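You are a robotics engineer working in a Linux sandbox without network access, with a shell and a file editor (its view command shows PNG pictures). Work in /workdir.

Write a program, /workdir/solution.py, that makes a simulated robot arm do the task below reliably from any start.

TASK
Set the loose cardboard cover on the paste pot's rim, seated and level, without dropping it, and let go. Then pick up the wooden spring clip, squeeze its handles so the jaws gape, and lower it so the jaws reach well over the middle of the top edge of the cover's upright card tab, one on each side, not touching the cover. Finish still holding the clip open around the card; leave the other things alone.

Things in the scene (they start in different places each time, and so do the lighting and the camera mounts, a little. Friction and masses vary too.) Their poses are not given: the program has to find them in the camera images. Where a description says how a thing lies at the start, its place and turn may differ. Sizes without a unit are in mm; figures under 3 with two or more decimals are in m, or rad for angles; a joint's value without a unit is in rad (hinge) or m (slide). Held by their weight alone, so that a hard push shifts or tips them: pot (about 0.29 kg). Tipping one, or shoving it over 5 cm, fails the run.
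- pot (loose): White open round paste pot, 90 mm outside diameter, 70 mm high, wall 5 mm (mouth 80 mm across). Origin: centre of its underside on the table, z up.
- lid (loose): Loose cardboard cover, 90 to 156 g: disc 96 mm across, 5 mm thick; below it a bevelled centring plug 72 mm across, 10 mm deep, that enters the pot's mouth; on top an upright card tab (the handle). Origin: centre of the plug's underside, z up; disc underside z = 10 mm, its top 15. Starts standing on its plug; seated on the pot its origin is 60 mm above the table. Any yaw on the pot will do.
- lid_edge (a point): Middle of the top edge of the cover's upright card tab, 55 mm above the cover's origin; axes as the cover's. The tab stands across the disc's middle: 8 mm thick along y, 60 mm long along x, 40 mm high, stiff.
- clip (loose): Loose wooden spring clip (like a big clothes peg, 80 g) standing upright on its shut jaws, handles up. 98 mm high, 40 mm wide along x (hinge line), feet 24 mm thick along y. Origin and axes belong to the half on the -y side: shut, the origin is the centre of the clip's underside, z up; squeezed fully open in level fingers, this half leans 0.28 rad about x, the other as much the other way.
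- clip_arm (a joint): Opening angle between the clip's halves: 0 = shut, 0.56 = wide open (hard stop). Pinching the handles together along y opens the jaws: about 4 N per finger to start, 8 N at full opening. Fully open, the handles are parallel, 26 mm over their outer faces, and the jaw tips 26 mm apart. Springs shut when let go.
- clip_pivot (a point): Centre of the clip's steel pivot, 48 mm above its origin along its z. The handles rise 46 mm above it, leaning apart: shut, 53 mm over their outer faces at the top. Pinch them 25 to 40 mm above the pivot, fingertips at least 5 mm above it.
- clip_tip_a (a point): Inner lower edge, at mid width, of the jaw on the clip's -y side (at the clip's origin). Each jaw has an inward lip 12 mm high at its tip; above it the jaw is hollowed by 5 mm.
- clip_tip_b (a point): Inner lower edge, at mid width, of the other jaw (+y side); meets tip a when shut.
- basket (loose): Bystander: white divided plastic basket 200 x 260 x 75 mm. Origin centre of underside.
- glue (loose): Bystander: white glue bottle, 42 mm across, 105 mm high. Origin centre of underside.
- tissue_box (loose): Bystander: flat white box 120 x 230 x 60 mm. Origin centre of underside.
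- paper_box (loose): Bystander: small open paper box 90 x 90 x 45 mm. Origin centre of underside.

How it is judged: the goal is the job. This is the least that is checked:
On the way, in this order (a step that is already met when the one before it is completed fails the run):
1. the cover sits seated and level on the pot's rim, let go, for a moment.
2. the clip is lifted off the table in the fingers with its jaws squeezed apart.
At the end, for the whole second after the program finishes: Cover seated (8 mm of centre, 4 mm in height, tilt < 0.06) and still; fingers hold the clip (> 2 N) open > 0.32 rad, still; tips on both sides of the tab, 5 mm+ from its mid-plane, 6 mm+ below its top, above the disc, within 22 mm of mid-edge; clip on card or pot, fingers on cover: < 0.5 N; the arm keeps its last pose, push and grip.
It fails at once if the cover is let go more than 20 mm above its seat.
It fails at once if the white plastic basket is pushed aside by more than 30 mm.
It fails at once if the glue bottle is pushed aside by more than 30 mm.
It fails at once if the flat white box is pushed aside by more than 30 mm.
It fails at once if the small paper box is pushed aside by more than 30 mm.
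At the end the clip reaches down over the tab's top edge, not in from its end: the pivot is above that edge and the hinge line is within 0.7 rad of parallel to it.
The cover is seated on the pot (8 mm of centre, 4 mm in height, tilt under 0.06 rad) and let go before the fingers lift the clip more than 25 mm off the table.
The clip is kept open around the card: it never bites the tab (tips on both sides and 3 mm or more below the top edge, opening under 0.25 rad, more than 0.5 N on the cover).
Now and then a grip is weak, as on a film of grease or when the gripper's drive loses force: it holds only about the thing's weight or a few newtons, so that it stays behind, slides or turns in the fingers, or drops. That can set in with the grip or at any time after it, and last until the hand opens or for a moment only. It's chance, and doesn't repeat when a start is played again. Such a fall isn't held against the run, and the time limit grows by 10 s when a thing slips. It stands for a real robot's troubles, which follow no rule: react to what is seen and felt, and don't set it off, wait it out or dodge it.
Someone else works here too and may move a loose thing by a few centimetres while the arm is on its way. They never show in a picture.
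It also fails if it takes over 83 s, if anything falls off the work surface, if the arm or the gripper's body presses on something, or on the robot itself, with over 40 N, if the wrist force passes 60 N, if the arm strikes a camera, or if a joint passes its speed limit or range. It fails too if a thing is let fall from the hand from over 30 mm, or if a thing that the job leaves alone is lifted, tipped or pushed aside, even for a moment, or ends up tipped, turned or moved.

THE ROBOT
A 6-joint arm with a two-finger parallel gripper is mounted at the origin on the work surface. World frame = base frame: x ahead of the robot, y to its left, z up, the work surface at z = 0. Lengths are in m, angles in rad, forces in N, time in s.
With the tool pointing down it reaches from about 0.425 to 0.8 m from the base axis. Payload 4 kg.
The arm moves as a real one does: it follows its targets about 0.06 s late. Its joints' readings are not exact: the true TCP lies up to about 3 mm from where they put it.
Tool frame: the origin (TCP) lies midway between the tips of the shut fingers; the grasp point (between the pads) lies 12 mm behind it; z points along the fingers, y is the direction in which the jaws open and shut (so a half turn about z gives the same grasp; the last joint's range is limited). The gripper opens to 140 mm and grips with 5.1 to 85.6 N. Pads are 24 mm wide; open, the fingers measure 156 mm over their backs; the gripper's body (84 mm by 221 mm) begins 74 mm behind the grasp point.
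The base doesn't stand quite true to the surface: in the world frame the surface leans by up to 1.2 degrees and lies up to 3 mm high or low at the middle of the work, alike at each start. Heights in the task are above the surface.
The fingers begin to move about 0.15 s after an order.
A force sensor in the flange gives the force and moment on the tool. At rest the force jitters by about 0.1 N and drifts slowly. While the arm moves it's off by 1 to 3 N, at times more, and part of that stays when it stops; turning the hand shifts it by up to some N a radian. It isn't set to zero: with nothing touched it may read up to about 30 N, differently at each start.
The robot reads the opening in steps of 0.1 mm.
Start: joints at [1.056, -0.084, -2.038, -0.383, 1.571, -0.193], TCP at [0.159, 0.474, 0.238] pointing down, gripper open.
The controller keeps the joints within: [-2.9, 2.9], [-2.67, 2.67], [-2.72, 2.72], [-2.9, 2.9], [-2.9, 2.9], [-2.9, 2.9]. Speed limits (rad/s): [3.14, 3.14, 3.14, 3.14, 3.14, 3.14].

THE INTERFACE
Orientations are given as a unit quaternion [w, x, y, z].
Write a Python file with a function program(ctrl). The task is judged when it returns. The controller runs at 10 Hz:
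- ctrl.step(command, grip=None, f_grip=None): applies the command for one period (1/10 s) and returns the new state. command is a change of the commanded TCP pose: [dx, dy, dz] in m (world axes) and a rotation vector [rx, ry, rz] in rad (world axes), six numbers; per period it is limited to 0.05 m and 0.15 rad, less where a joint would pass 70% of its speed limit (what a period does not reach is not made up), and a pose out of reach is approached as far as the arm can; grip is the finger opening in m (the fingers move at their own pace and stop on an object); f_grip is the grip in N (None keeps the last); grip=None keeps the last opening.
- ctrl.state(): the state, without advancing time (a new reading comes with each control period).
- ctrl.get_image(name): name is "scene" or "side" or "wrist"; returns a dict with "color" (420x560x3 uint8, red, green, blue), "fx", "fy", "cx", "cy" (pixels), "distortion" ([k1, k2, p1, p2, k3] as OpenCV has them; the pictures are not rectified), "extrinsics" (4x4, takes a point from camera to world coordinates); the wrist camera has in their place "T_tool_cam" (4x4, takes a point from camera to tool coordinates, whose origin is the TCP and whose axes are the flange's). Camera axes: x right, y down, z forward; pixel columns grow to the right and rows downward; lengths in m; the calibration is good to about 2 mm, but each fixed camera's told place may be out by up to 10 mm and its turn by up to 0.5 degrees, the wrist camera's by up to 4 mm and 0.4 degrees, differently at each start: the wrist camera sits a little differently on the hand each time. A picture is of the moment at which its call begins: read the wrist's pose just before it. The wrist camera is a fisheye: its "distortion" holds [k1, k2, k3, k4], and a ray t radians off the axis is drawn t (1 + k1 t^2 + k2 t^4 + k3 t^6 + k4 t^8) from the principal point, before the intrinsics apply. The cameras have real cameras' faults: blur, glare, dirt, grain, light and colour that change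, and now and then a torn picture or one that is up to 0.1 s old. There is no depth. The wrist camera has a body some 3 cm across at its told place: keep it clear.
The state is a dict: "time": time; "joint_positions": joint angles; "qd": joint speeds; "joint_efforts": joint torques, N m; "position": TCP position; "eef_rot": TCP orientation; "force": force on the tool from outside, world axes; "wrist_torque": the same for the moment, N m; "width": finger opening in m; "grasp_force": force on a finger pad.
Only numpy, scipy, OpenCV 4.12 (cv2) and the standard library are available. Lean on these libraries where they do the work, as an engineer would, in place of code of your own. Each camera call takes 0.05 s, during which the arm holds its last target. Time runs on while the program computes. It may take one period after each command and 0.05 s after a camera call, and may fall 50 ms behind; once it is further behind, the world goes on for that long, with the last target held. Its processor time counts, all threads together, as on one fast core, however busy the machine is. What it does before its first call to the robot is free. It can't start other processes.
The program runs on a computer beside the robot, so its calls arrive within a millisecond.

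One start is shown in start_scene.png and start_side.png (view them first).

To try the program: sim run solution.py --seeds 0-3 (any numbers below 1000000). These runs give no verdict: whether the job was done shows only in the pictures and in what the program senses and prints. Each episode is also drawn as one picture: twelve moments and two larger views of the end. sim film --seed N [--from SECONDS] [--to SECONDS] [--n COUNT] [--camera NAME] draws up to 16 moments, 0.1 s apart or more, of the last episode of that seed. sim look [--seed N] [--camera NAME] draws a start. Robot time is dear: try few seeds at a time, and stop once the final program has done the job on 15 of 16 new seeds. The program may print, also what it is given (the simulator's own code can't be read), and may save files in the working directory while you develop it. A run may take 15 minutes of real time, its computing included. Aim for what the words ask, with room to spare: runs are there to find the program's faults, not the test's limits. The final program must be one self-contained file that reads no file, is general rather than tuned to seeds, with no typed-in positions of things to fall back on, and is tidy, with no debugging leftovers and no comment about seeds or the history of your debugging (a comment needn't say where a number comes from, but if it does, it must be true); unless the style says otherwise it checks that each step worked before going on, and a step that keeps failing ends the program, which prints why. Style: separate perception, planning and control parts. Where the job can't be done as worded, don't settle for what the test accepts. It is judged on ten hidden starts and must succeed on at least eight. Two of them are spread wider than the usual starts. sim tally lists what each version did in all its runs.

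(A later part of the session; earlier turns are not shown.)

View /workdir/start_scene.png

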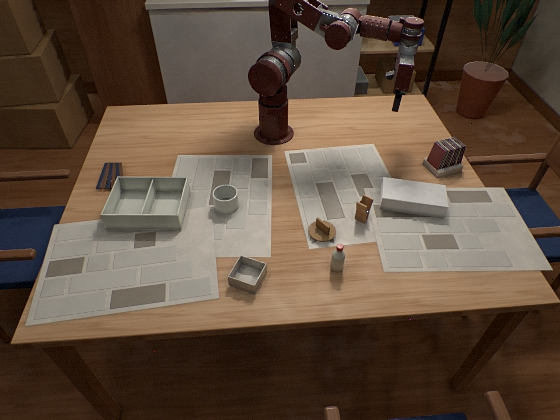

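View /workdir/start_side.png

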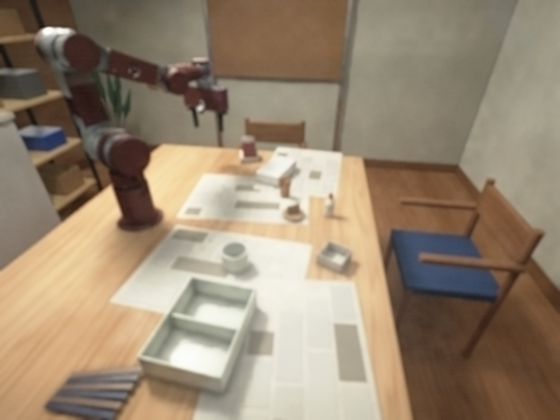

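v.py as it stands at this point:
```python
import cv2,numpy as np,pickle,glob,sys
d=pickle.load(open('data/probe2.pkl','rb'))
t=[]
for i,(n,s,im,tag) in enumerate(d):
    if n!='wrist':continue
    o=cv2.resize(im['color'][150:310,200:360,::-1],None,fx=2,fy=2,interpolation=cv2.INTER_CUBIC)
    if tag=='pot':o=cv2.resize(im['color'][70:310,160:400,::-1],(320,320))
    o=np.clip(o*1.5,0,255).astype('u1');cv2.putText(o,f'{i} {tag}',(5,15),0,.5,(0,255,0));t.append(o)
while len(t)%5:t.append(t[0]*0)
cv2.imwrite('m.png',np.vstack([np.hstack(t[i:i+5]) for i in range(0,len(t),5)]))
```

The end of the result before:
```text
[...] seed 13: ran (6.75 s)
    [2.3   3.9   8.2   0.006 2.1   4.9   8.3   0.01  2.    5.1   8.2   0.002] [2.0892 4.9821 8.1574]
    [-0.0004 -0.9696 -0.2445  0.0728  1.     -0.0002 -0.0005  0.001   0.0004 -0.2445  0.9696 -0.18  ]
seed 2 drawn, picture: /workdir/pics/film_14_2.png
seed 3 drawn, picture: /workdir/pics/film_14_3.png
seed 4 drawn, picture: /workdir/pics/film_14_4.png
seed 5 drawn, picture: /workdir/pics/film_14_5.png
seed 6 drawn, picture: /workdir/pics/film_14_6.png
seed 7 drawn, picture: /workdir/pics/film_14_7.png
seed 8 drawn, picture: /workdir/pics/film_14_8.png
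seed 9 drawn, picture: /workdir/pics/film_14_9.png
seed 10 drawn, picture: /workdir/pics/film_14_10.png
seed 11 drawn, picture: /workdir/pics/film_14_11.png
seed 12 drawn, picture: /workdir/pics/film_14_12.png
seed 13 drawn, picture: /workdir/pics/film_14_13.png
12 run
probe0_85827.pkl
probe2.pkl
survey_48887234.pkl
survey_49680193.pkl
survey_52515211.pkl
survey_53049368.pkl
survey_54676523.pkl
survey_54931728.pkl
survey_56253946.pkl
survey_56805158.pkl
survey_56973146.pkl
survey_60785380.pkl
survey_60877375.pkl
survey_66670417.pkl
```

```bash
cd /workdir; i=2; for f in $(ls -tr data/survey_*); do mv $f data/s$i.pkl; i=$((i+1)); done; cat > v.py <<'E'
import cv2,numpy as np,pickle,glob,sys
from scipy.spatial.transform import Rotation as R
t=[]
for k in range(2,14):
    d=pickle.load(open(f'data/s{k}.pkl','rb'))[1:]
    print(k,[np.abs(d[i][2]['color']*1.-d[i+1][2]['color']).mean().round(1) for i in range(11) if i%3!=2])
    t.append(np.hstack([cv2.resize(np.clip(d[i][2]['color'][:320,:,::-1]*1.4,0,255).astype('u1'),None,fx=.8,fy=.8,interpolation=cv2.INTER_AREA) for i in (0,3,6,9)]))
cv2.imwrite('m.png',np.vstack(t[:6]));cv2.imwrite('m2.png',np.vstack(t[6:]))
E
python3 v.py
```

View /workdir/m.png

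View /workdir/m2.png

```text
2 [np.float64(0.8), np.float64(0.7), np.float64(0.5), np.float64(0.4), np.float64(0.5), np.float64(0.5), np.float64(0.5), np.float64(0.5)]
3 [np.float64(1.0), np.float64(0.9), np.float64(0.6), np.float64(0.6), np.float64(0.6), np.float64(0.6), np.float64(0.7), np.float64(0.7)]
4 [np.float64(1.3), np.float64(1.1), np.float64(0.9), np.float64(0.8), np.float64(0.8), np.float64(0.8), np.float64(0.8), np.float64(0.7)]
5 [np.float64(0.8), np.float64(0.6), np.float64(0.5), np.float64(0.4), np.float64(0.5), np.float64(0.5), np.float64(0.5), np.float64(0.5)]
6 [np.float64(8.1), np.float64(6.8), np.float64(7.5), np.float64(9.0), np.float64(8.8), np.float64(7.2), np.float64(6.8), np.float64(8.1)]
7 [np.float64(2.1), np.float64(1.6), np.float64(1.5), np.float64(1.9), np.float64(1.9), np.float64(1.5), np.float64(1.5), np.float64(1.8)]
8 [np.float64(2.4), np.float64(1.9), np.float64(1.9), np.float64(2.3), np.float64(2.3), np.float64(1.9), np.float64(2.0), np.float64(2.3)]
9 [np.float64(1.6), np.float64(1.2), np.float64(1.2), np.float64(1.4), np.float64(1.4), np.float64(1.1), np.float64(1.1), np.float64(1.3)]
10 [np.float64(0.9), np.float64(0.7), np.float64(0.6), np.float64(0.5), np.float64(0.5), np.float64(0.5), np.float64(0.6), np.float64(0.5)]
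11 [np.float64(3.0), np.float64(2.6), np.float64(2.3), np.float64(2.6), np.float64(2.5), np.float64(2.2), np.float64(2.2), np.float64(2.4)]
12 [np.float64(9.2), np.float64(7.4), np.float64(7.3), np.float64(9.9), np.float64(10.3), np.float64(8.0), np.float64(7.6), np.float64(9.8)]
13 [np.float64(0.9), np.float64(0.7), np.float64(0.5), np.float64(0.4), np.float64(0.5), np.float64(0.5), np.float64(0.5), np.float64(0.5)]
```

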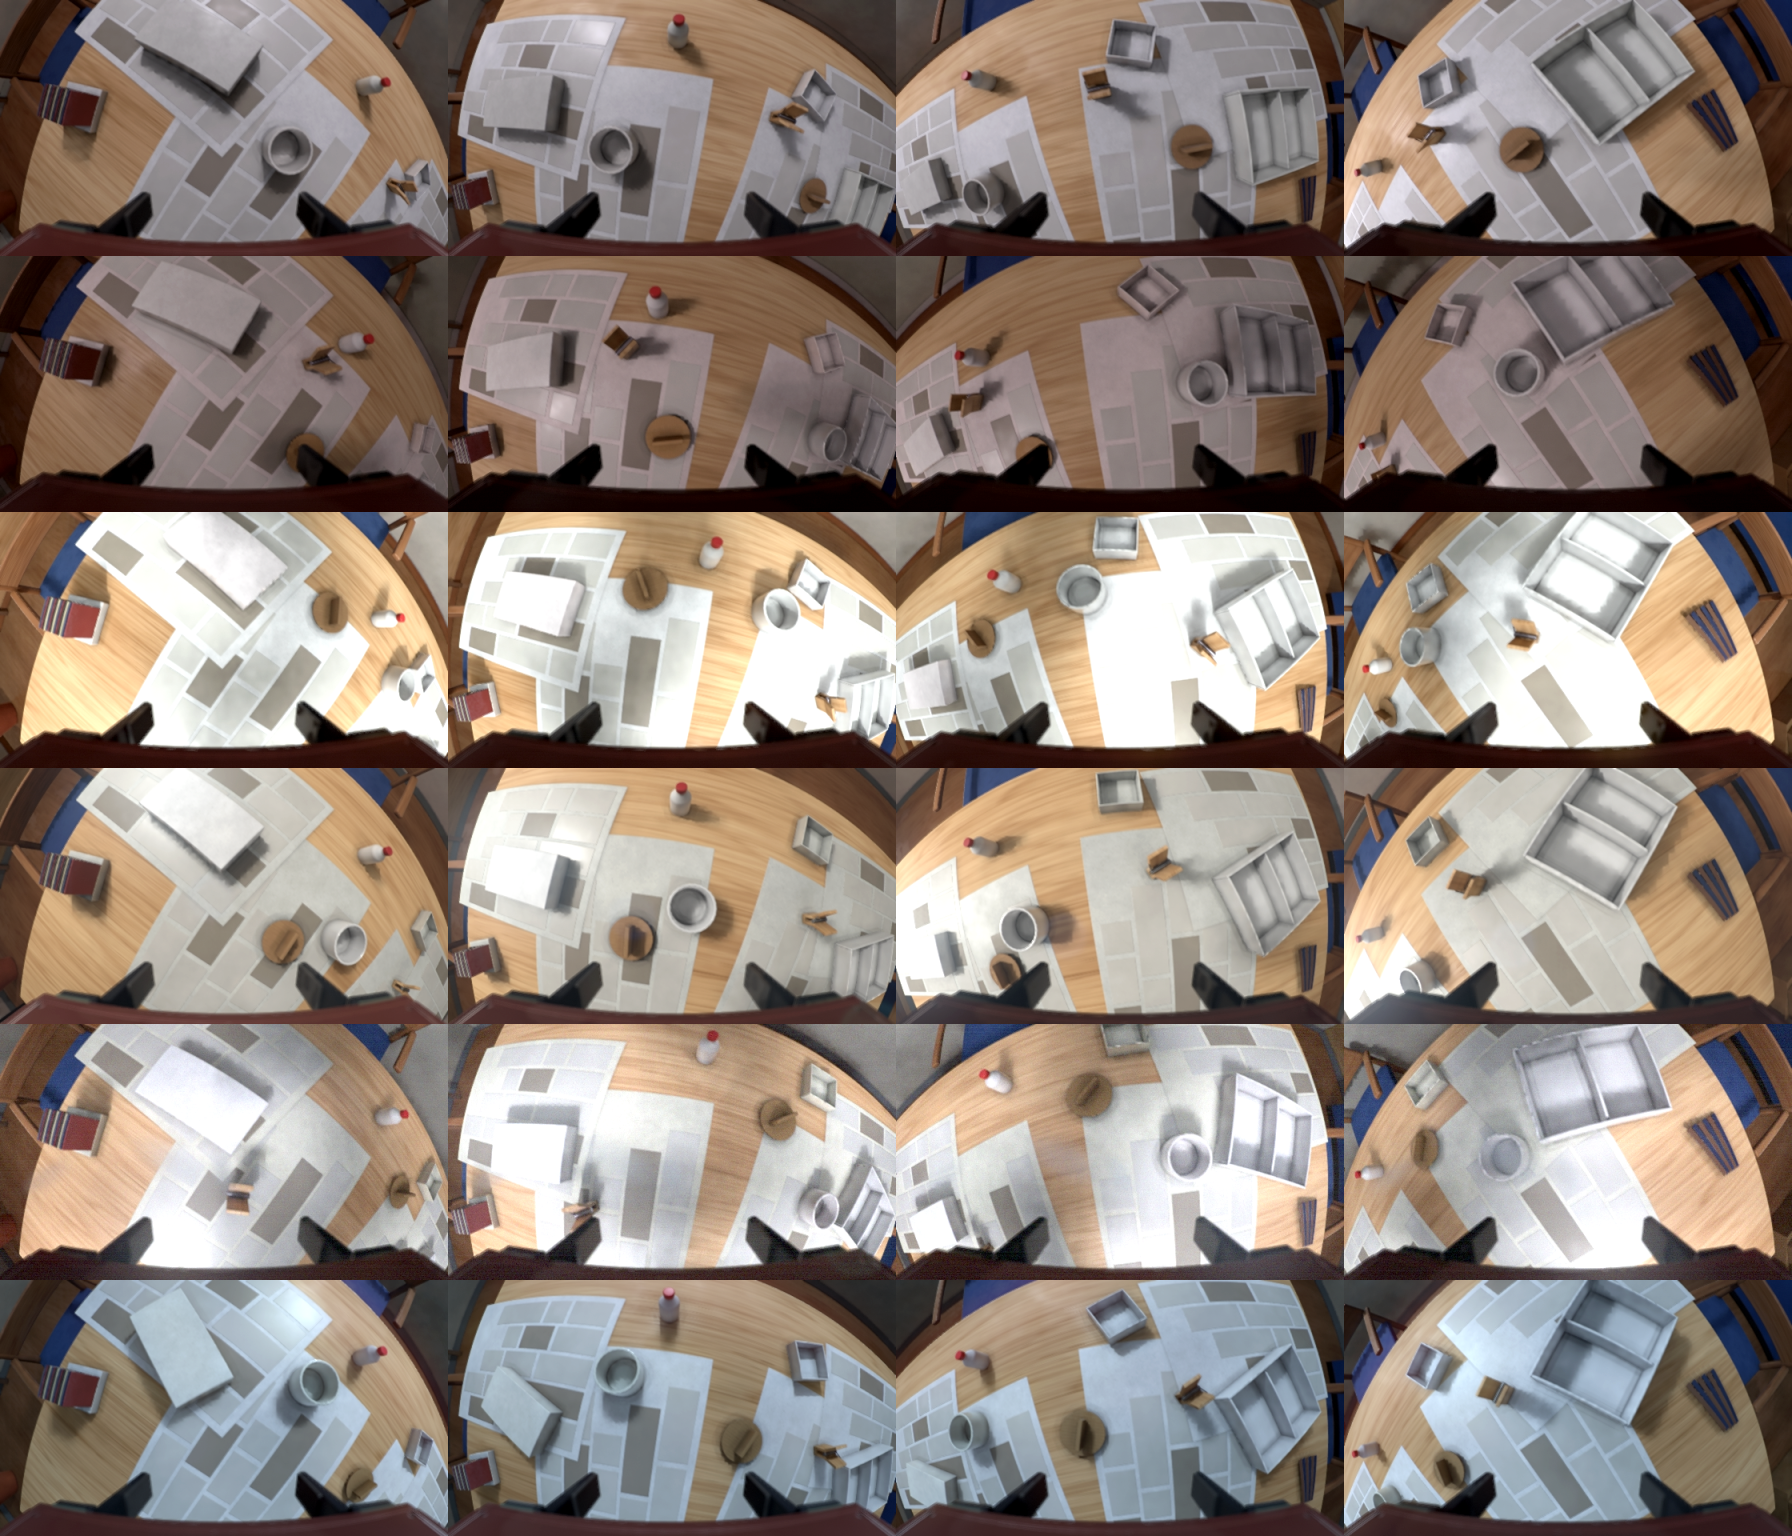

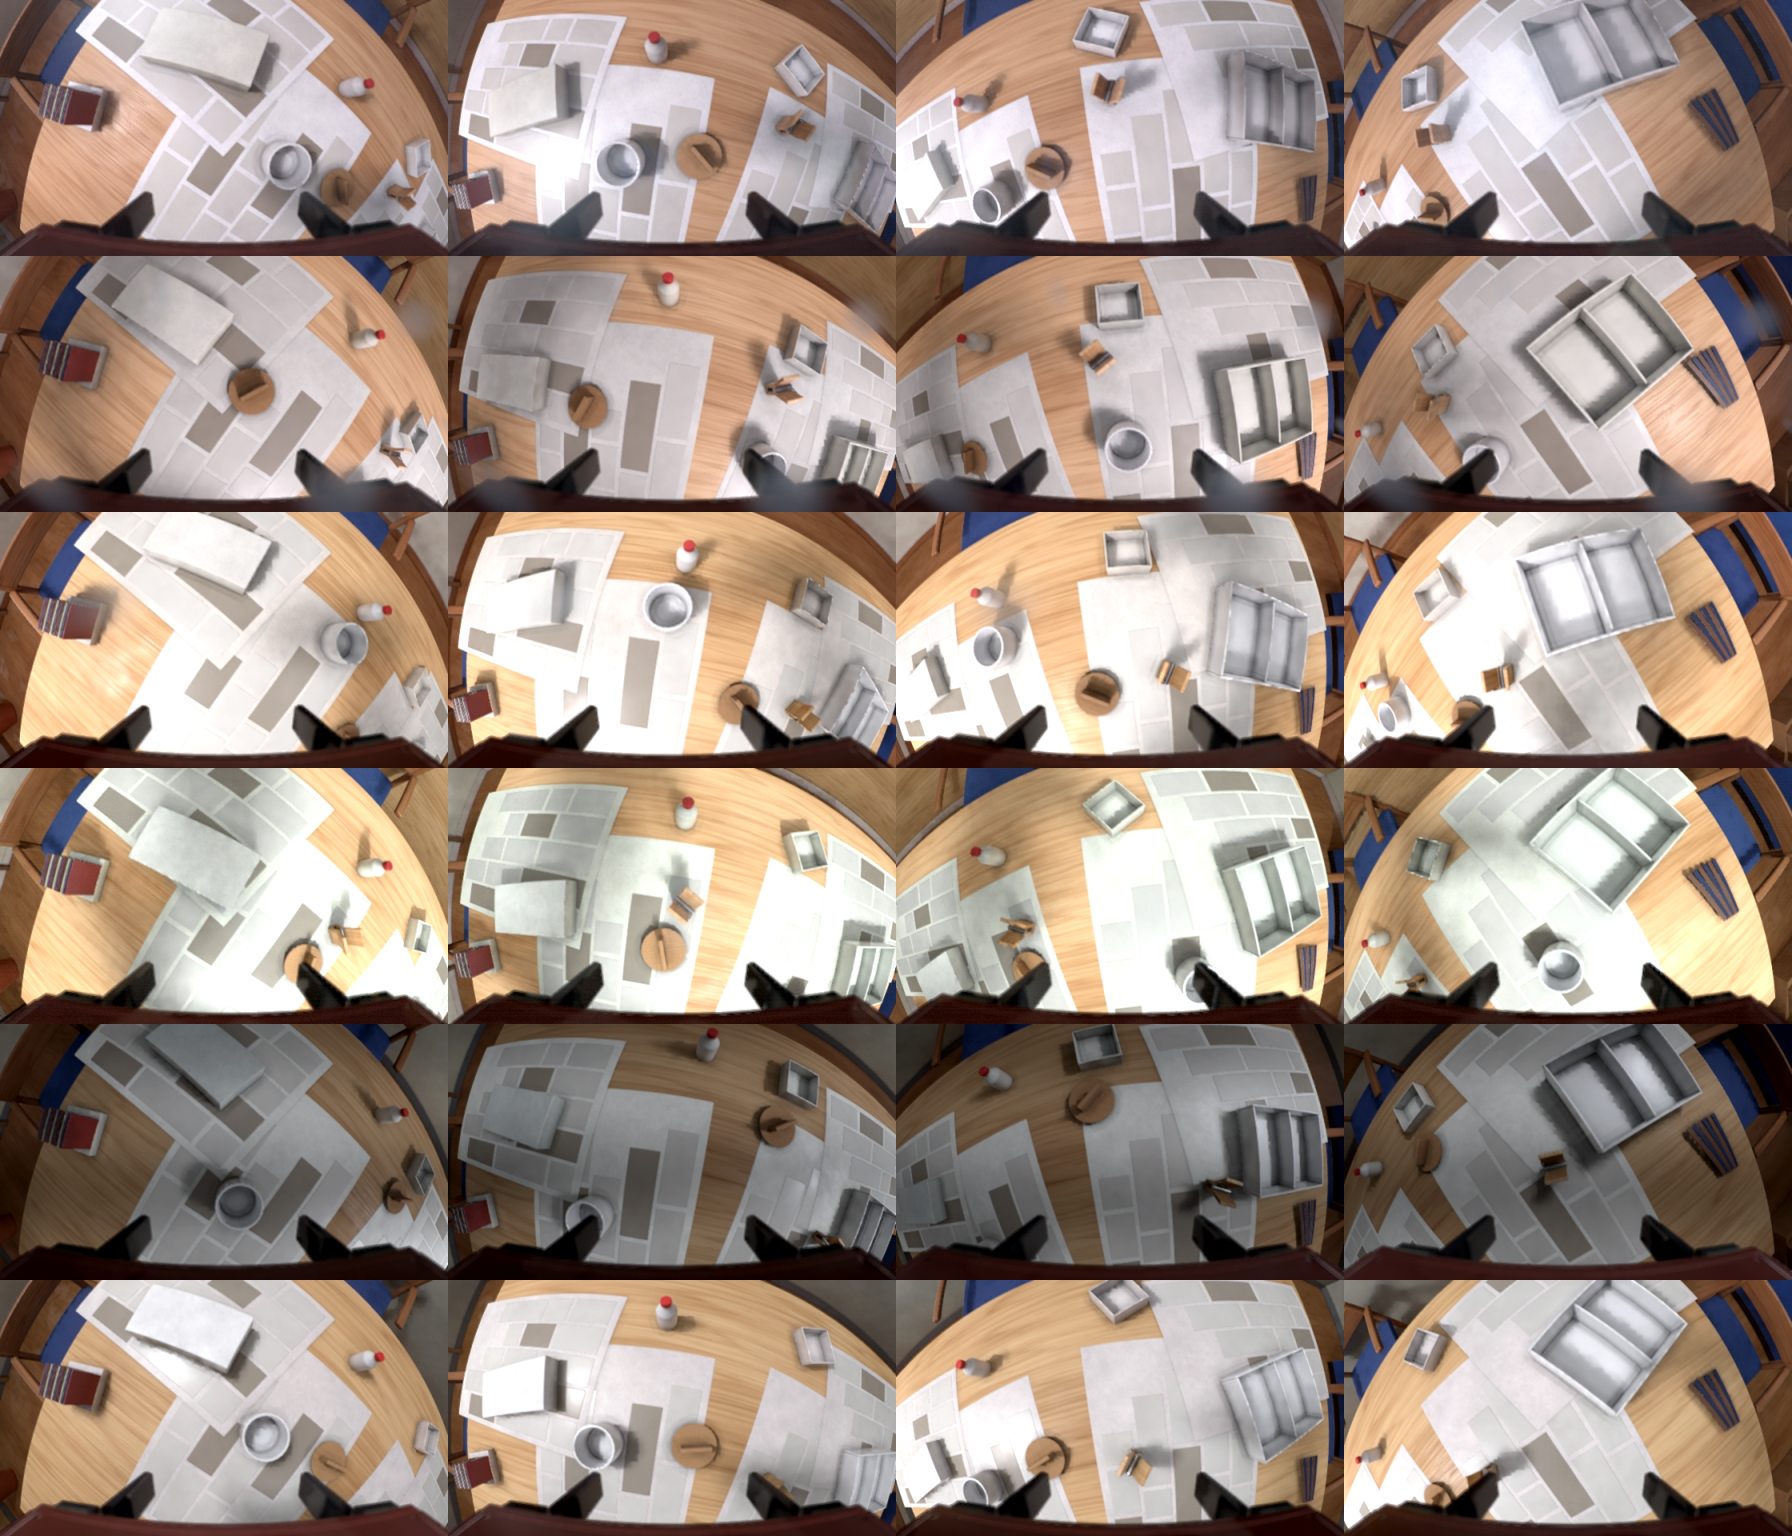

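```bash
cd /workdir; cat > part1.py <<'E'
"""Seat the cardboard cover on the paste pot, then hold the spring clip open around the cover's tab.

Perception: edge models of the three things are fitted to pictures from the wrist camera.
Planning:   fitted poses become tool poses for looking, gripping and setting down.
Control:    smooth moves, force-guarded descents, and a task sequence that checks every step.

Poses are 4x4 matrices, lengths are in m.
"""
import itertools
from dataclasses import dataclass

import cv2
import numpy as np
from scipy import ndimage, optimize
from scipy.spatial import ConvexHull
from scipy.spatial.transform import Rotation

cv2.setNumThreads(1)

# ======================================================================================
# Geometry
# ======================================================================================

POT_RADIUS, POT_MOUTH_RADIUS, POT_HEIGHT = 0.045, 0.040, 0.070
LID_RADIUS, LID_DISC_BOTTOM, LID_DISC_TOP, LID_SEAT = 0.048, 0.010, 0.015, 0.060
TAB_LENGTH, TAB_THICKNESS, TAB_TOP = 0.060, 0.008, 0.055
CLIP_WIDTH, CLIP_PIVOT, CLIP_LEAN, CLIP_OPEN_WIDTH = 0.040, 0.048, 0.28, 0.026
CLIP_BOARD, CLIP_HANDLE = 0.007, 0.051


def pose(position=(0, 0, 0), rotvec=(0, 0, 0)):
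    T = np.eye(4)
    T[:3, :3] = Rotation.from_rotvec(rotvec).as_matrix()
    T[:3, 3] = position
    return T


def upright(position, yaw):
    return pose(position, (0, 0, yaw))


def apply(T, points):
    return np.asarray(points) @ T[:3, :3].T + T[:3, 3]


def inverse(T):
    return np.linalg.inv(T)


def rotvec_of(T):
    return Rotation.from_matrix(T[:3, :3]).as_rotvec()


def yaw_of(T):
    return np.arctan2(T[1, 0], T[0, 0])


def tilt_of(T):
    """Angle between a frame's z axis and the vertical, whether it points up or down."""
    return np.arccos(min(abs(T[2, 2]), 1.0))


def distance_xy(A, B):
    return np.linalg.norm(A[:2, 3] - B[:2, 3])


# ======================================================================================
# Perception
# ======================================================================================

def box(xs, ys, zs):
    return np.array(list(itertools.product(xs, ys, zs)))


def ring(radius, z, count):
    a = np.linspace(0, 2 * np.pi, count, endpoint=False)
    return np.column_stack([radius * np.cos(a), radius * np.sin(a), np.full(count, z)])


class Model:
    """A thing as short edge pieces, convex solids that hide them, and spots of known colour."""

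    PIECE = 0.004

    def __init__(self, brown, centre):
        self.brown = brown
        self.centre = np.array(centre)
        self.starts, self.ends, self.spots = (np.empty((0, 3)) for _ in range(3))
        self.solids = []

    def add_path(self, points):
        self.starts = np.vstack([self.starts, points[:-1]])
        self.ends = np.vstack([self.ends, points[1:]])

    def add_line(self, a, b):
        self.add_path(np.linspace(a, b, int(np.ceil(np.linalg.norm(b - a) / self.PIECE)) + 1))

    def add_circle(self, radius, z):
        points = ring(radius, z, int(2 * np.pi * radius / self.PIECE))
        self.add_path(np.vstack([points, points[:1]]))

    def add_solid(self, corners):
        self.solids.append(np.unique(ConvexHull(corners).equations.round(6), axis=0))

    def add_box(self, corners, ends=(True, True)):
        """`ends` says whether the outlines of the box's lower and upper faces are real edges."""
        self.add_solid(corners)
        for i, j in itertools.combinations(range(8), 2):
            if i ^ j == 1 or (i ^ j in (2, 4) and ends[i & 1]):
                self.add_line(corners[i], corners[j])

    def add_spots(self, points):
        self.spots = np.vstack([self.spots, points])

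    def in_sight(self, points, eye):
        """Which points (model frame) no solid hides from the eye."""
        rays = eye - points
        rays /= np.linalg.norm(rays, axis=1, keepdims=True)
        free = np.ones(len(points), bool)
        for planes in self.solids:
            height = points @ planes[:, :3].T + planes[:, 3] + 0.0003
            slope = rays @ planes[:, :3].T
            crossing = -height / np.where(np.abs(slope) < 1e-9, 1e-9, slope)
            enter = np.where(slope <= -1e-9, crossing, 0).max(axis=1).clip(0)
            leave = np.where(slope > -1e-9, crossing, np.inf).min(axis=1)
            free &= leave <= enter
        return free


def pot_model():
    m = Model(brown=False, centre=(0, 0, POT_HEIGHT))
    m.add_solid(np.vstack([ring(POT_RADIUS, 0, 24), ring(POT_RADIUS, POT_HEIGHT, 24)]))
    m.add_circle(POT_RADIUS, POT_HEIGHT)
    m.add_circle(POT_MOUTH_RADIUS, POT_HEIGHT)
    m.add_circle(POT_RADIUS, 0)
    m.add_spots(np.vstack([ring(r, POT_HEIGHT, 10) for r in (0.02, 0.036)]))
    return m


def lid_model():
    m = Model(brown=True, centre=(0, 0, LID_DISC_TOP))
    m.add_solid(np.vstack([ring(LID_RADIUS, z, 32) for z in (LID_DISC_BOTTOM, LID_DISC_TOP)]))
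    m.add_circle(LID_RADIUS, LID_DISC_TOP)
    m.add_circle(LID_RADIUS, LID_DISC_BOTTOM)
    m.add_box(box((-TAB_LENGTH / 2, TAB_LENGTH / 2), (-TAB_THICKNESS / 2, TAB_THICKNESS / 2),
                  (LID_DISC_TOP, TAB_TOP)))
    m.add_spots(np.vstack([ring(r, LID_DISC_TOP, 12) for r in (0.025, 0.04)]))
    return m


def clip_model(opening):
    """The clip in a frame midway between its halves, with the origin 48 mm below the pivot."""
    m = Model(brown=True, centre=(0, 0, CLIP_PIVOT + 0.02))
    across = (-CLIP_WIDTH / 2, CLIP_WIDTH / 2)
    outer = CLIP_OPEN_WIDTH / 2
    for turn in (0, np.pi):
        hinge = upright((0, 0, CLIP_PIVOT), turn)
        jaw = hinge @ pose(rotvec=(opening / 2, 0, 0))
        handle = jaw @ pose(rotvec=(-CLIP_LEAN, 0, 0))
        m.add_box(apply(jaw, box(across, (0.005, 0.012), (-CLIP_PIVOT, 0))), ends=(True, False))
        m.add_box(apply(jaw, box(across, (0, 0.005), (-CLIP_PIVOT, 0.012 - CLIP_PIVOT))))
        m.add_box(apply(handle, box(across, (outer - CLIP_BOARD, outer), (0, CLIP_HANDLE))),
                  ends=(False, True))
        m.add_spots(apply(handle, box((-0.012, 0, 0.012), (outer - CLIP_BOARD, outer),
                                      (0.025, 0.038, 0.047))))
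    pin = box((-0.022, 0.022), (-0.0045, 0.0045), (CLIP_PIVOT - 0.002, CLIP_PIVOT + 0.002))
    m.add_box(pin, ends=(False, True))
    return m


POT, LID = pot_model(), lid_model()
CLIP_SHUT, CLIP_OPEN = clip_model(0), clip_model(2 * CLIP_LEAN)


def sample(image, pixels):
    """Bilinear look-up at a 2-D array of (u, v) pairs; zero outside the image."""
    return cv2.remap(image, pixels.astype(np.float32), None, cv2.INTER_LINEAR)


def edge_field(features, valid):
    """Contrast-normalised edge strength as a vector at twice the gradient's angle."""
    smooth = cv2.GaussianBlur(features, None, 0.8)
    gx = cv2.Sobel(smooth, cv2.CV_32F, 1, 0, scale=1 / 8)
    gy = cv2.Sobel(smooth, cv2.CV_32F, 0, 1, scale=1 / 8)
    xx, yy, xy = (p[..., 0] + p[..., 1] for p in (gx * gx, gy * gy, gx * gy))
    energy = (xx + yy) * valid
    gain = valid / (0.5 * energy + 0.5 * cv2.GaussianBlur(energy, None, 3) + 0.02 ** 2)
    return cv2.merge([(xx - yy) * gain, 2 * xy * gain])


class Lens:
    """Redraws the wrist fisheye's pictures as those of a pinhole camera."""

    SIZE = (800, 440)

    def __init__(self, shot):
        fisheye = np.array([[shot["fx"], 0, shot["cx"]], [0, shot["fy"], shot["cy"]], [0, 0, 1]])
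        self.K = np.array([[shot["fx"], 0, 400], [0, shot["fx"], 320], [0, 0, 1]])
        self.maps = cv2.fisheye.initUndistortRectifyMap(
            fisheye, np.asarray(shot["distortion"], float), np.eye(3), self.K, self.SIZE, cv2.CV_32FC1)
        self.covered = cv2.erode(self.rectify(np.ones(shot["color"].shape[:2], np.uint8)), np.ones((9, 9)))
        self.mount = np.array(shot["T_tool_cam"])

    def rectify(self, image):
        return cv2.remap(image, *self.maps, cv2.INTER_LINEAR)

    def clear_of_hand(self, width):
        """Mask of the pixels that neither the fingers nor the gripper's body can cover."""
        parts = [box((-0.03, 0.018), (-0.15, 0.15), (-0.086, -0.09))]
        for side in (-1, 1):
            tip = box((-0.015, 0.015), side * (width / 2 + np.array([-0.004, 0.012])), (0.002,))
            root = box((-0.018, 0.018), side * (width / 2 + np.array([-0.004, 0.022])), (-0.086,))
            parts.append(np.vstack([tip, root]))
        mask = self.covered.copy()
        for corners in parts:
            rays = apply(inverse(self.mount), corners) @ self.K.T
            cv2.fillConvexPoly(mask, cv2.convexHull((rays[:, :2] / rays[:, 2:]).astype(np.int32)), 0)
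        return mask.astype(np.float32)


class View:
    """One wrist picture with its camera pose, as log brightness and brownness."""

    def __init__(self, lens, colour, tool, width):
        self.tool = tool
        self.camera = tool @ lens.mount
        self.projection = lens.K @ inverse(self.camera)[:3]
        self.valid = lens.clear_of_hand(width)
        rgb = lens.rectify(colour.astype(np.float32))
        seen = self.valid[::8, ::8] > 0
        red, green, blue = cv2.split(cv2.log(rgb + 0.15 * float(np.median(rgb[::8, ::8][seen])) + 1))
        warmth = red - blue
        self.brownness = warmth - float(np.percentile(warmth[::8, ::8][seen], 15))
        self.features = cv2.merge([(red + 2 * green + blue) / 4, 1.5 * self.brownness])
        self.fields = {}

    def field(self, blur):
        if blur not in self.fields:
            self.fields[blur] = (cv2.GaussianBlur(self.field(0), None, blur) if blur
                                 else edge_field(self.features, self.valid))
        return self.fields[blur]

    def project(self, poses, points):
        """Pixels, indexed [pose, point], of model points under each of several poses."""
        P = self.projection @ poses
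        rays = points @ P[:, :, :3].transpose(0, 2, 1) + P[:, None, :, 3]
        return rays[..., :2] / rays[..., 2:].clip(0.01)

    def shows(self, model, T, points, blockers=()):
        """Which model points this picture shows; `blockers` are (model, pose) of other things."""
        shown = sample(self.valid, self.project(T[None], points))[0] > 0.99
        for other, where in ((model, T), *blockers):
            back = inverse(where)
            shown &= other.in_sight(apply(back @ T, points), apply(back, self.camera[:3, 3]))
        return shown

    def plan_view(self, corner, size, cell, z):
        """Edge field, brownness and validity on a grid in the level plane at height z."""
        grid = np.array([[cell, 0, corner[0]], [0, cell, corner[1]], [0, 0, z], [0, 0, 1]])
        features, valid = (cv2.warpPerspective(image, self.projection @ grid, size,
                                               flags=cv2.INTER_LINEAR | cv2.WARP_INVERSE_MAP)
                           for image in (self.features, self.valid))
        return edge_field(features, valid), features[..., 1] / 1.5 * valid, valid


@dataclass
class Fit:
    pose: np.ndarray
    score: float


class Matcher:
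    """Scores poses near a given one by how well the model's visible edges lie on picture edges."""

    def __init__(self, model, T, views, blockers=()):
        self.parts, self.length = [], 0.0
        middles = (model.starts + model.ends) / 2
        for view in views:
            shown = view.shows(model, T, middles, blockers)
            if shown.sum() < 8:
                continue
            along = (view.project(T[None], model.ends[shown]) - view.project(T[None], model.starts[shown]))[0]
            length = np.linalg.norm(along, axis=1)
            normal = 2 * np.arctan2(along[:, 1], along[:, 0]) + np.pi
            weights = length[:, None] * np.column_stack([np.cos(normal), np.sin(normal)])
            self.parts.append((view, middles[shown], weights.ravel()))
            self.length += length.sum()

    def score(self, poses, blur=0):
        total = np.zeros(len(poses))
        for view, points, weights in self.parts:
            total += sample(view.field(blur), view.project(poses, points)).reshape(len(poses), -1) @ weights
        return total / max(self.length, 100.0)


def colour_agreement(model, T, views, blockers=()):
    """Share of the model's visible spots that have its colour."""
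    agree = []
    for view in views:
        brownness = sample(view.brownness, view.project(T[None], model.spots))[0]
        agree.extend(((brownness > 0.2) == model.brown)[view.shows(model, T, model.spots, blockers)])
    return np.mean(agree) if agree else 0.0


def nudged(model, T, steps):
    """Poses after shifts and turns about the model's centre; a unit is 1 mm or 1/40 rad."""
    D = np.tile(np.eye(4), (len(steps), 1, 1))
    D[:, :3, :3] = Rotation.from_rotvec(steps[:, 3:] / 40).as_matrix()
    D[:, :3, 3] = steps[:, :3] / 1000 + model.centre - D[:, :3, :3] @ model.centre
    return T @ D


# How far, in the units of `nudged`, each of x, y, z, roll, pitch and yaw may stray in a fit.
LEVEL_ROUND = (30, 30, 8, 0, 0, 0)
LEVEL = (30, 30, 8, 0, 0, 30)
TILTED = (30, 30, 15, 15, 15, 30)


def refine(model, T, views, slack, blockers=(), blurs=(2.5, 1.0, 0)):
    """Fit the model to the views, from blurred to sharp edges, starting at pose T."""
    free = np.flatnonzero(slack)
    stiffness = 0.05 / np.array(slack, float)[free] ** 2
    axes = np.eye(6)[free]
    x = np.zeros(len(free))
    for blur in blurs:
        matcher = Matcher(model, nudged(model, T, x[None] @ axes)[0], views, blockers)
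        h = 0.3 + 0.2 * blur
        probes = np.vstack([np.zeros(len(free)), h * np.eye(len(free)), -h * np.eye(len(free))])

        def cost(at):
            steps = at + probes
            costs = 100 * (steps ** 2 @ stiffness - matcher.score(nudged(model, T, steps @ axes), blur))
            ahead, behind = np.split(costs[1:], 2)
            return costs[0], (ahead - behind) / (2 * h)

        x = optimize.minimize(cost, x, jac=True, method="L-BFGS-B", bounds=[(v - 8, v + 8) for v in x],
                              options={"maxfun": 20, "ftol": 1e-4}).x
    T = nudged(model, T, x[None] @ axes)[0]
    score = Matcher(model, T, views, blockers).score(T[None])[0]
    return Fit(T, score * colour_agreement(model, T, views, blockers))


def candidates(model, views, low, high, base_z, count):
    """Likely upright poses in a rectangle of the table, from the level edges seen from above."""
    cell, reach = 0.002, 28
    corner = np.asarray(low) - reach * cell
    size = tuple(np.ceil((np.asarray(high) - low) / cell).astype(int) + 2 * reach)
    middles, along = (model.starts + model.ends) / 2, model.ends - model.starts
    on_top = model.in_sight(middles, np.array([0, 0, 2.0]))
    on_top &= np.abs(along[:, 2]) < 0.5 * np.linalg.norm(along, axis=1)
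    layer_of = np.round(middles[:, 2] / 0.02)
    yaws = [0.0] if model is POT else np.linspace(0, np.pi, 14, endpoint=False)
    response = np.zeros((len(yaws), size[1], size[0]), np.float32)
    spot_z = model.spots[:, 2].max()
    _, brownness, cover = (sum(p) for p in zip(*(v.plan_view(corner, size, cell, base_z + spot_z) for v in views)))
    right_colour = ((brownness > 0.2 * cover) == model.brown).astype(np.float32)
    for layer in np.unique(layer_of[on_top]):
        chosen = on_top & (layer_of == layer)
        if chosen.sum() < 15:
            continue
        z = base_z + middles[chosen, 2].mean()
        field, _, cover = (sum(p) for p in zip(*(v.plan_view(corner, size, cell, z) for v in views)))
        field = cv2.GaussianBlur(field / np.sqrt(cover.clip(1))[..., None], None, 0.8)
        for k, yaw in enumerate(yaws):
            u, v = np.round(apply(upright((0, 0, 0), yaw), middles[chosen])[:, :2] / cell).astype(int).T + reach
            normal = 2 * (np.arctan2(along[chosen, 1], along[chosen, 0]) + yaw) + np.pi
            for channel, weight in enumerate((np.cos(normal), np.sin(normal))):
                kernel = np.zeros((2 * reach + 1,) * 2, np.float32)
                np.add.at(kernel, (v, u), weight)
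                response[k] += cv2.filter2D(field[..., channel], -1, kernel)
    best = response.max(axis=0) * cv2.blur(right_colour, (21, 21)).clip(0, 0.5)
    rows, columns = np.nonzero(best == ndimage.maximum_filter(best, 7))
    inside = (np.minimum(rows, columns) >= reach) & (rows < size[1] - reach) & (columns < size[0] - reach)
    peaks = sorted(zip(rows[inside], columns[inside]), key=lambda at: -best[at])[:count]
    return [upright((*(corner + cell * np.array([c, r])), base_z), yaws[response[:, r, c].argmax()])
            for r, c in peaks]


def search(model, views, low, high, base_z=0.0, count=4, blockers=()):
    """The best upright fit in a rectangle of the table, away from the other things."""
    slack = LEVEL_ROUND if model is POT else LEVEL
    fits = [refine(model, T, views, slack, blockers, blurs=(1.0, 0))
            for T in candidates(model, views, low, high, base_z, count)
            if all(distance_xy(T, where) > 0.055 or where[2, 3] > base_z + 0.03 for _, where in blockers)]
    return max(fits, key=lambda fit: fit.score, default=Fit(np.eye(4), 0.0))
E
cat > dev.py <<'E'
import pickle,time,sys,numpy as np,cv2
from part1 import *
np.set_printoptions(precision=4,suppress=True,linewidth=200)
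def toolof(s):
    T=np.eye(4);T[:3,:3]=Rotation.from_quat(s['eef_rot'],scalar_first=True).as_matrix();T[:3,3]=s['position'];return T
def mk(lens,fr):
    c=np.median([f[2]['color'] for f in fr],axis=0);s=fr[-1][1]
    v=View(lens,c,toolof(s),s['width']);v.rgb=lens.rectify(c.astype('u1'));return v
def draw(v,model,T,half=50,k=3,lines=True):
    c=v.project(T[None],model.centre[None])[0,0]
    M=np.array([[k,0,k*(half-c[0])],[0,k,k*(half-c[1])]])
    im=v.rgb[...,::-1]*(0.6+0.4*v.valid[...,None])
    o=cv2.warpAffine(im,M,(2*half*k,)*2,flags=cv2.INTER_CUBIC);o=np.clip(o*200/max(np.percentile(o,95),1),0,255).astype('u1')
    m=(model.starts+model.ends)/2;sh=v.shows(model,T,m)
    if lines:
      for p in v.project(T[None],m[sh])[0]:
        q=M@[*p,1];cv2.circle(o,(int(round(q[0])),int(round(q[1]))),1,(0,255,0),-1)
    return o
def desc(f): return f'{f.score:.2f} {1000*f.pose[:3,3].round(4)} {np.degrees(Rotation.from_matrix(f.pose[:3,:3]).as_euler("ZYX")).round(1)}'
E
cat > t1.py <<'E'
from dev import *
rows=[]
for k in range(2,14):
    d=pickle.load(open(f'data/s{k}.pkl','rb'))[1:]
    lens=Lens(d[0][2]);V=[mk(lens,d[i:i+3]) for i in (0,3,6,9)]
    row=[]
    for nm,m in [('pot',POT),('lid',LID),('clip',CLIP_SHUT)]:
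        t=time.process_time()
        C=candidates(m,V,(.3,-.48),(.8,.48),0,6);t1=time.process_time()
        F=[refine(m,T,V,LEVEL_ROUND if m is POT else LEVEL,blurs=(1.,0)) for T in C]
        b=max(F,key=lambda f:f.score)
        print(k,nm,desc(b),[f'{f.score:.2f}{"*" if distance_xy(f.pose,b.pose)<.01 else ""}' for f in F],round(t1-t,2),round(time.process_time()-t1,2))
        v=min(V,key=lambda v:distance_xy(v.camera,b.pose));row.append(draw(v,m,b.pose,44))
    rows.append(np.hstack(row))
cv2.imwrite('m.png',np.hstack([np.vstack(rows[:6]),np.vstack(rows[6:])]))
cv2.imwrite('m2.png',V[1].rgb[...,::-1]*(.5+.5*V[1].valid[...,None])*2)
E
OMP_NUM_THREADS=1 python3 t1.py
```

View /workdir/m.png

View /workdir/m2.png

```text
2 pot 0.74 [495.3 235.5  -2.6] [0. 0. 0.] ['0.74*', '0.20', '0.21', '0.26', '0.17', '0.08'] 0.07 0.09
2 lid 0.64 [ 489.4 -258.3   -2.3] [86.9  0.   0. ] ['0.64*', '0.46', '0.33', '0.33', '0.31', '0.28'] 0.77 0.05
2 clip 0.66 [640.4 -96.2  -4.1] [90.9  0.   0. ] ['0.66*', '0.12', '0.12', '0.13', '0.09', '0.04'] 0.99 0.12
3 pot 0.74 [ 529.5 -281.7   -5.4] [0. 0. 0.] ['0.74*', '0.22', '0.19', '0.17', '0.20', '0.10'] 0.07 0.09
3 lid 1.13 [445.8 115.8  -5.4] [107.3   0.    0. ] ['1.13*', '0.11', '0.26', '0.17', '0.27', '0.24'] 0.75 0.06
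3 clip 0.22 [ 465.5 -479.4   -0.9] [84.3  0.   0. ] ['0.22*', '0.10', '0.14', '0.11', '-0.01', '0.05'] 0.98 0.12
4 pot 0.76 [676.5 -65.8  -7.8] [0. 0. 0.] ['0.76*', '0.25', '0.13', '0.19', '0.15', '0.16'] 0.07 0.06
4 lid 0.87 [655.4 212.4  -6.9] [31.8  0.   0. ] ['0.87*', '0.25', '0.24', '0.11', '0.33', '0.16'] 0.76 0.06
4 clip 0.69 [ 511.1 -284.2   -6.6] [41.4  0.   0. ] ['0.15', '0.10', '0.13', '0.11', '0.14', '0.69*'] 0.97 0.11
5 pot 0.73 [541.5  89.8  -0.8] [0. 0. 0.] ['0.73*', '0.30', '0.20', '0.30', '0.17', '0.19'] 0.07 0.06
5 lid 0.92 [452.3 198.1  -1.4] [9.1 0.  0. ] ['0.92*', '0.14', '0.29', '0.28', '0.22', '0.15'] 0.75 0.06
5 clip 0.71 [ 597.5 -205.1    0.1] [112.6   0.    0. ] ['0.71*', '0.11', '0.07', '0.11', '0.08', '0.05'] 0.96 0.1
6 pot 0.66 [ 523.8 -241.2   -1. ] [0. 0. 0.] ['0.66*', '0.24', '0.26', '0.21', '0.19', '0.25'] 0.06 0.06
6 lid 0.63 [690.5 -80.1  -0.2] [128.6   0.    0. ] ['0.63*', '0.14', '0.25', '0.12', '0.14', '0.07'] 0.71 0.07
6 clip 0.12 [678.8 136.    0.4] [90.3  0.   0. ] ['0.09', '0.12', '0.12*', '0.09', '0.09', '0.08'] 0.93 0.11
7 pot 0.76 [607.2 246.5  -2.6] [0. 0. 0.] ['0.76*', '0.24', '0.23', '0.16', '0.21', '0.22'] 0.07 0.07
7 lid 0.75 [525.5 -29.1  -1.3] [158.2   0.    0. ] ['0.75*', '0.10', '0.21', '0.22', '0.15', '0.31'] 0.74 0.06
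7 clip 0.70 [ 560.5 -258.1   -0.2] [113.9   0.    0. ] ['0.05', '0.70*', '0.04', '0.09', '0.07', '0.11'] 0.95 0.11
8 pot 0.76 [470.6 217.2  -2.3] [0. 0. 0.] ['0.76*', '0.21', '0.10', '0.06', '0.21', '0.11'] 0.06 0.07
8 lid 0.85 [512.5  63.9  -3.1] [54.  0.  0.] ['0.85*', '0.12', '0.10', '0.19', '0.20', '0.14'] 0.72 0.06
8 clip 0.20 [509.5  58.8  -0.6] [53.9  0.   0. ] ['0.11', '0.09', '0.20*', '0.04', '0.11', '0.15'] 0.94 0.09
9 pot 0.74 [ 437.1 -106.1   -1.6] [0. 0. 0.] ['0.74*', '0.16', '0.24', '0.17', '0.22', '0.28'] 0.06 0.06
9 lid 0.88 [474.1 302.4  -0.2] [156.7   0.    0. ] ['0.88*', '0.21', '0.17', '0.15', '0.09', '0.19'] 0.73 0.07
9 clip 0.48 [608.7 -92.7  -1.8] [117.6   0.    0. ] ['0.48*', '0.11', '0.09', '0.11', '0.01', '0.16'] 0.98 0.1
10 pot 0.71 [617.8 153.   -2.4] [0. 0. 0.] ['0.71*', '0.22', '0.20', '0.19', '0.16', '0.16'] 0.06 0.06
10 lid 0.83 [458.  -42.7  -3.9] [54.3  0.   0. ] ['0.83*', '0.19', '0.17', '0.16', '0.13', '0.18'] 0.74 0.08
10 clip 0.72 [ 476.8 -195.6   -3. ] [146.8   0.    0. ] ['0.13', '0.18', '0.24', '0.72*', '0.13', '0.04'] 0.96 0.12
11 pot 0.84 [ 350.8 -245.3   -1.2] [0. 0. 0.] ['0.84*', '0.26', '0.18', '0.24', '0.17', '0.13'] 0.06 0.06
11 lid 1.08 [443.2 124.   -0.9] [23.4  0.   0. ] ['1.08*', '0.18', '0.23', '0.31', '0.27', '0.17'] 0.7 0.05
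11 clip 0.65 [546.6 104.7  -3.4] [63.  0.  0.] ['0.65*', '0.13', '0.08', '0.01', '0.07', '0.08'] 0.95 0.09
12 pot 0.77 [388.3 271.7  -1.5] [0. 0. 0.] ['0.77*', '0.27', '0.77*', '0.15', '0.18', '0.15'] 0.06 0.07
12 lid 0.64 [675.5 -83.4  -0. ] [127.6   0.    0. ] ['0.64*', '0.27', '0.24', '0.31', '0.30', '0.15'] 0.73 0.08
12 clip 0.59 [ 447.3 -306.6   -1.1] [63.2  0.   0. ] ['0.59*', '0.09', '0.15', '0.14', '0.17', '0.24'] 0.96 0.11
13 pot 0.84 [455.2 263.6  -1.9] [0. 0. 0.] ['0.84*', '0.26', '0.26', '0.18', '0.18', '0.18'] 0.06 0.07
13 lid 0.76 [490.7  70.2  -2.2] [106.5   0.    0. ] ['0.76*', '0.16', '0.20', '0.13', '0.13', '0.27'] 0.72 0.08
13 clip 0.13 [672.8 135.6  -0.5] [94.7  0.   0. ] ['0.09', '0.11', '0.13*', '0.10', '0.01', '0.04'] 0.95 0.12
[ WARN:0@25.483] global loadsave.cpp:1063 imwrite_ Unsupported depth image for selected encoder is fallbacked to CV_8U.
```

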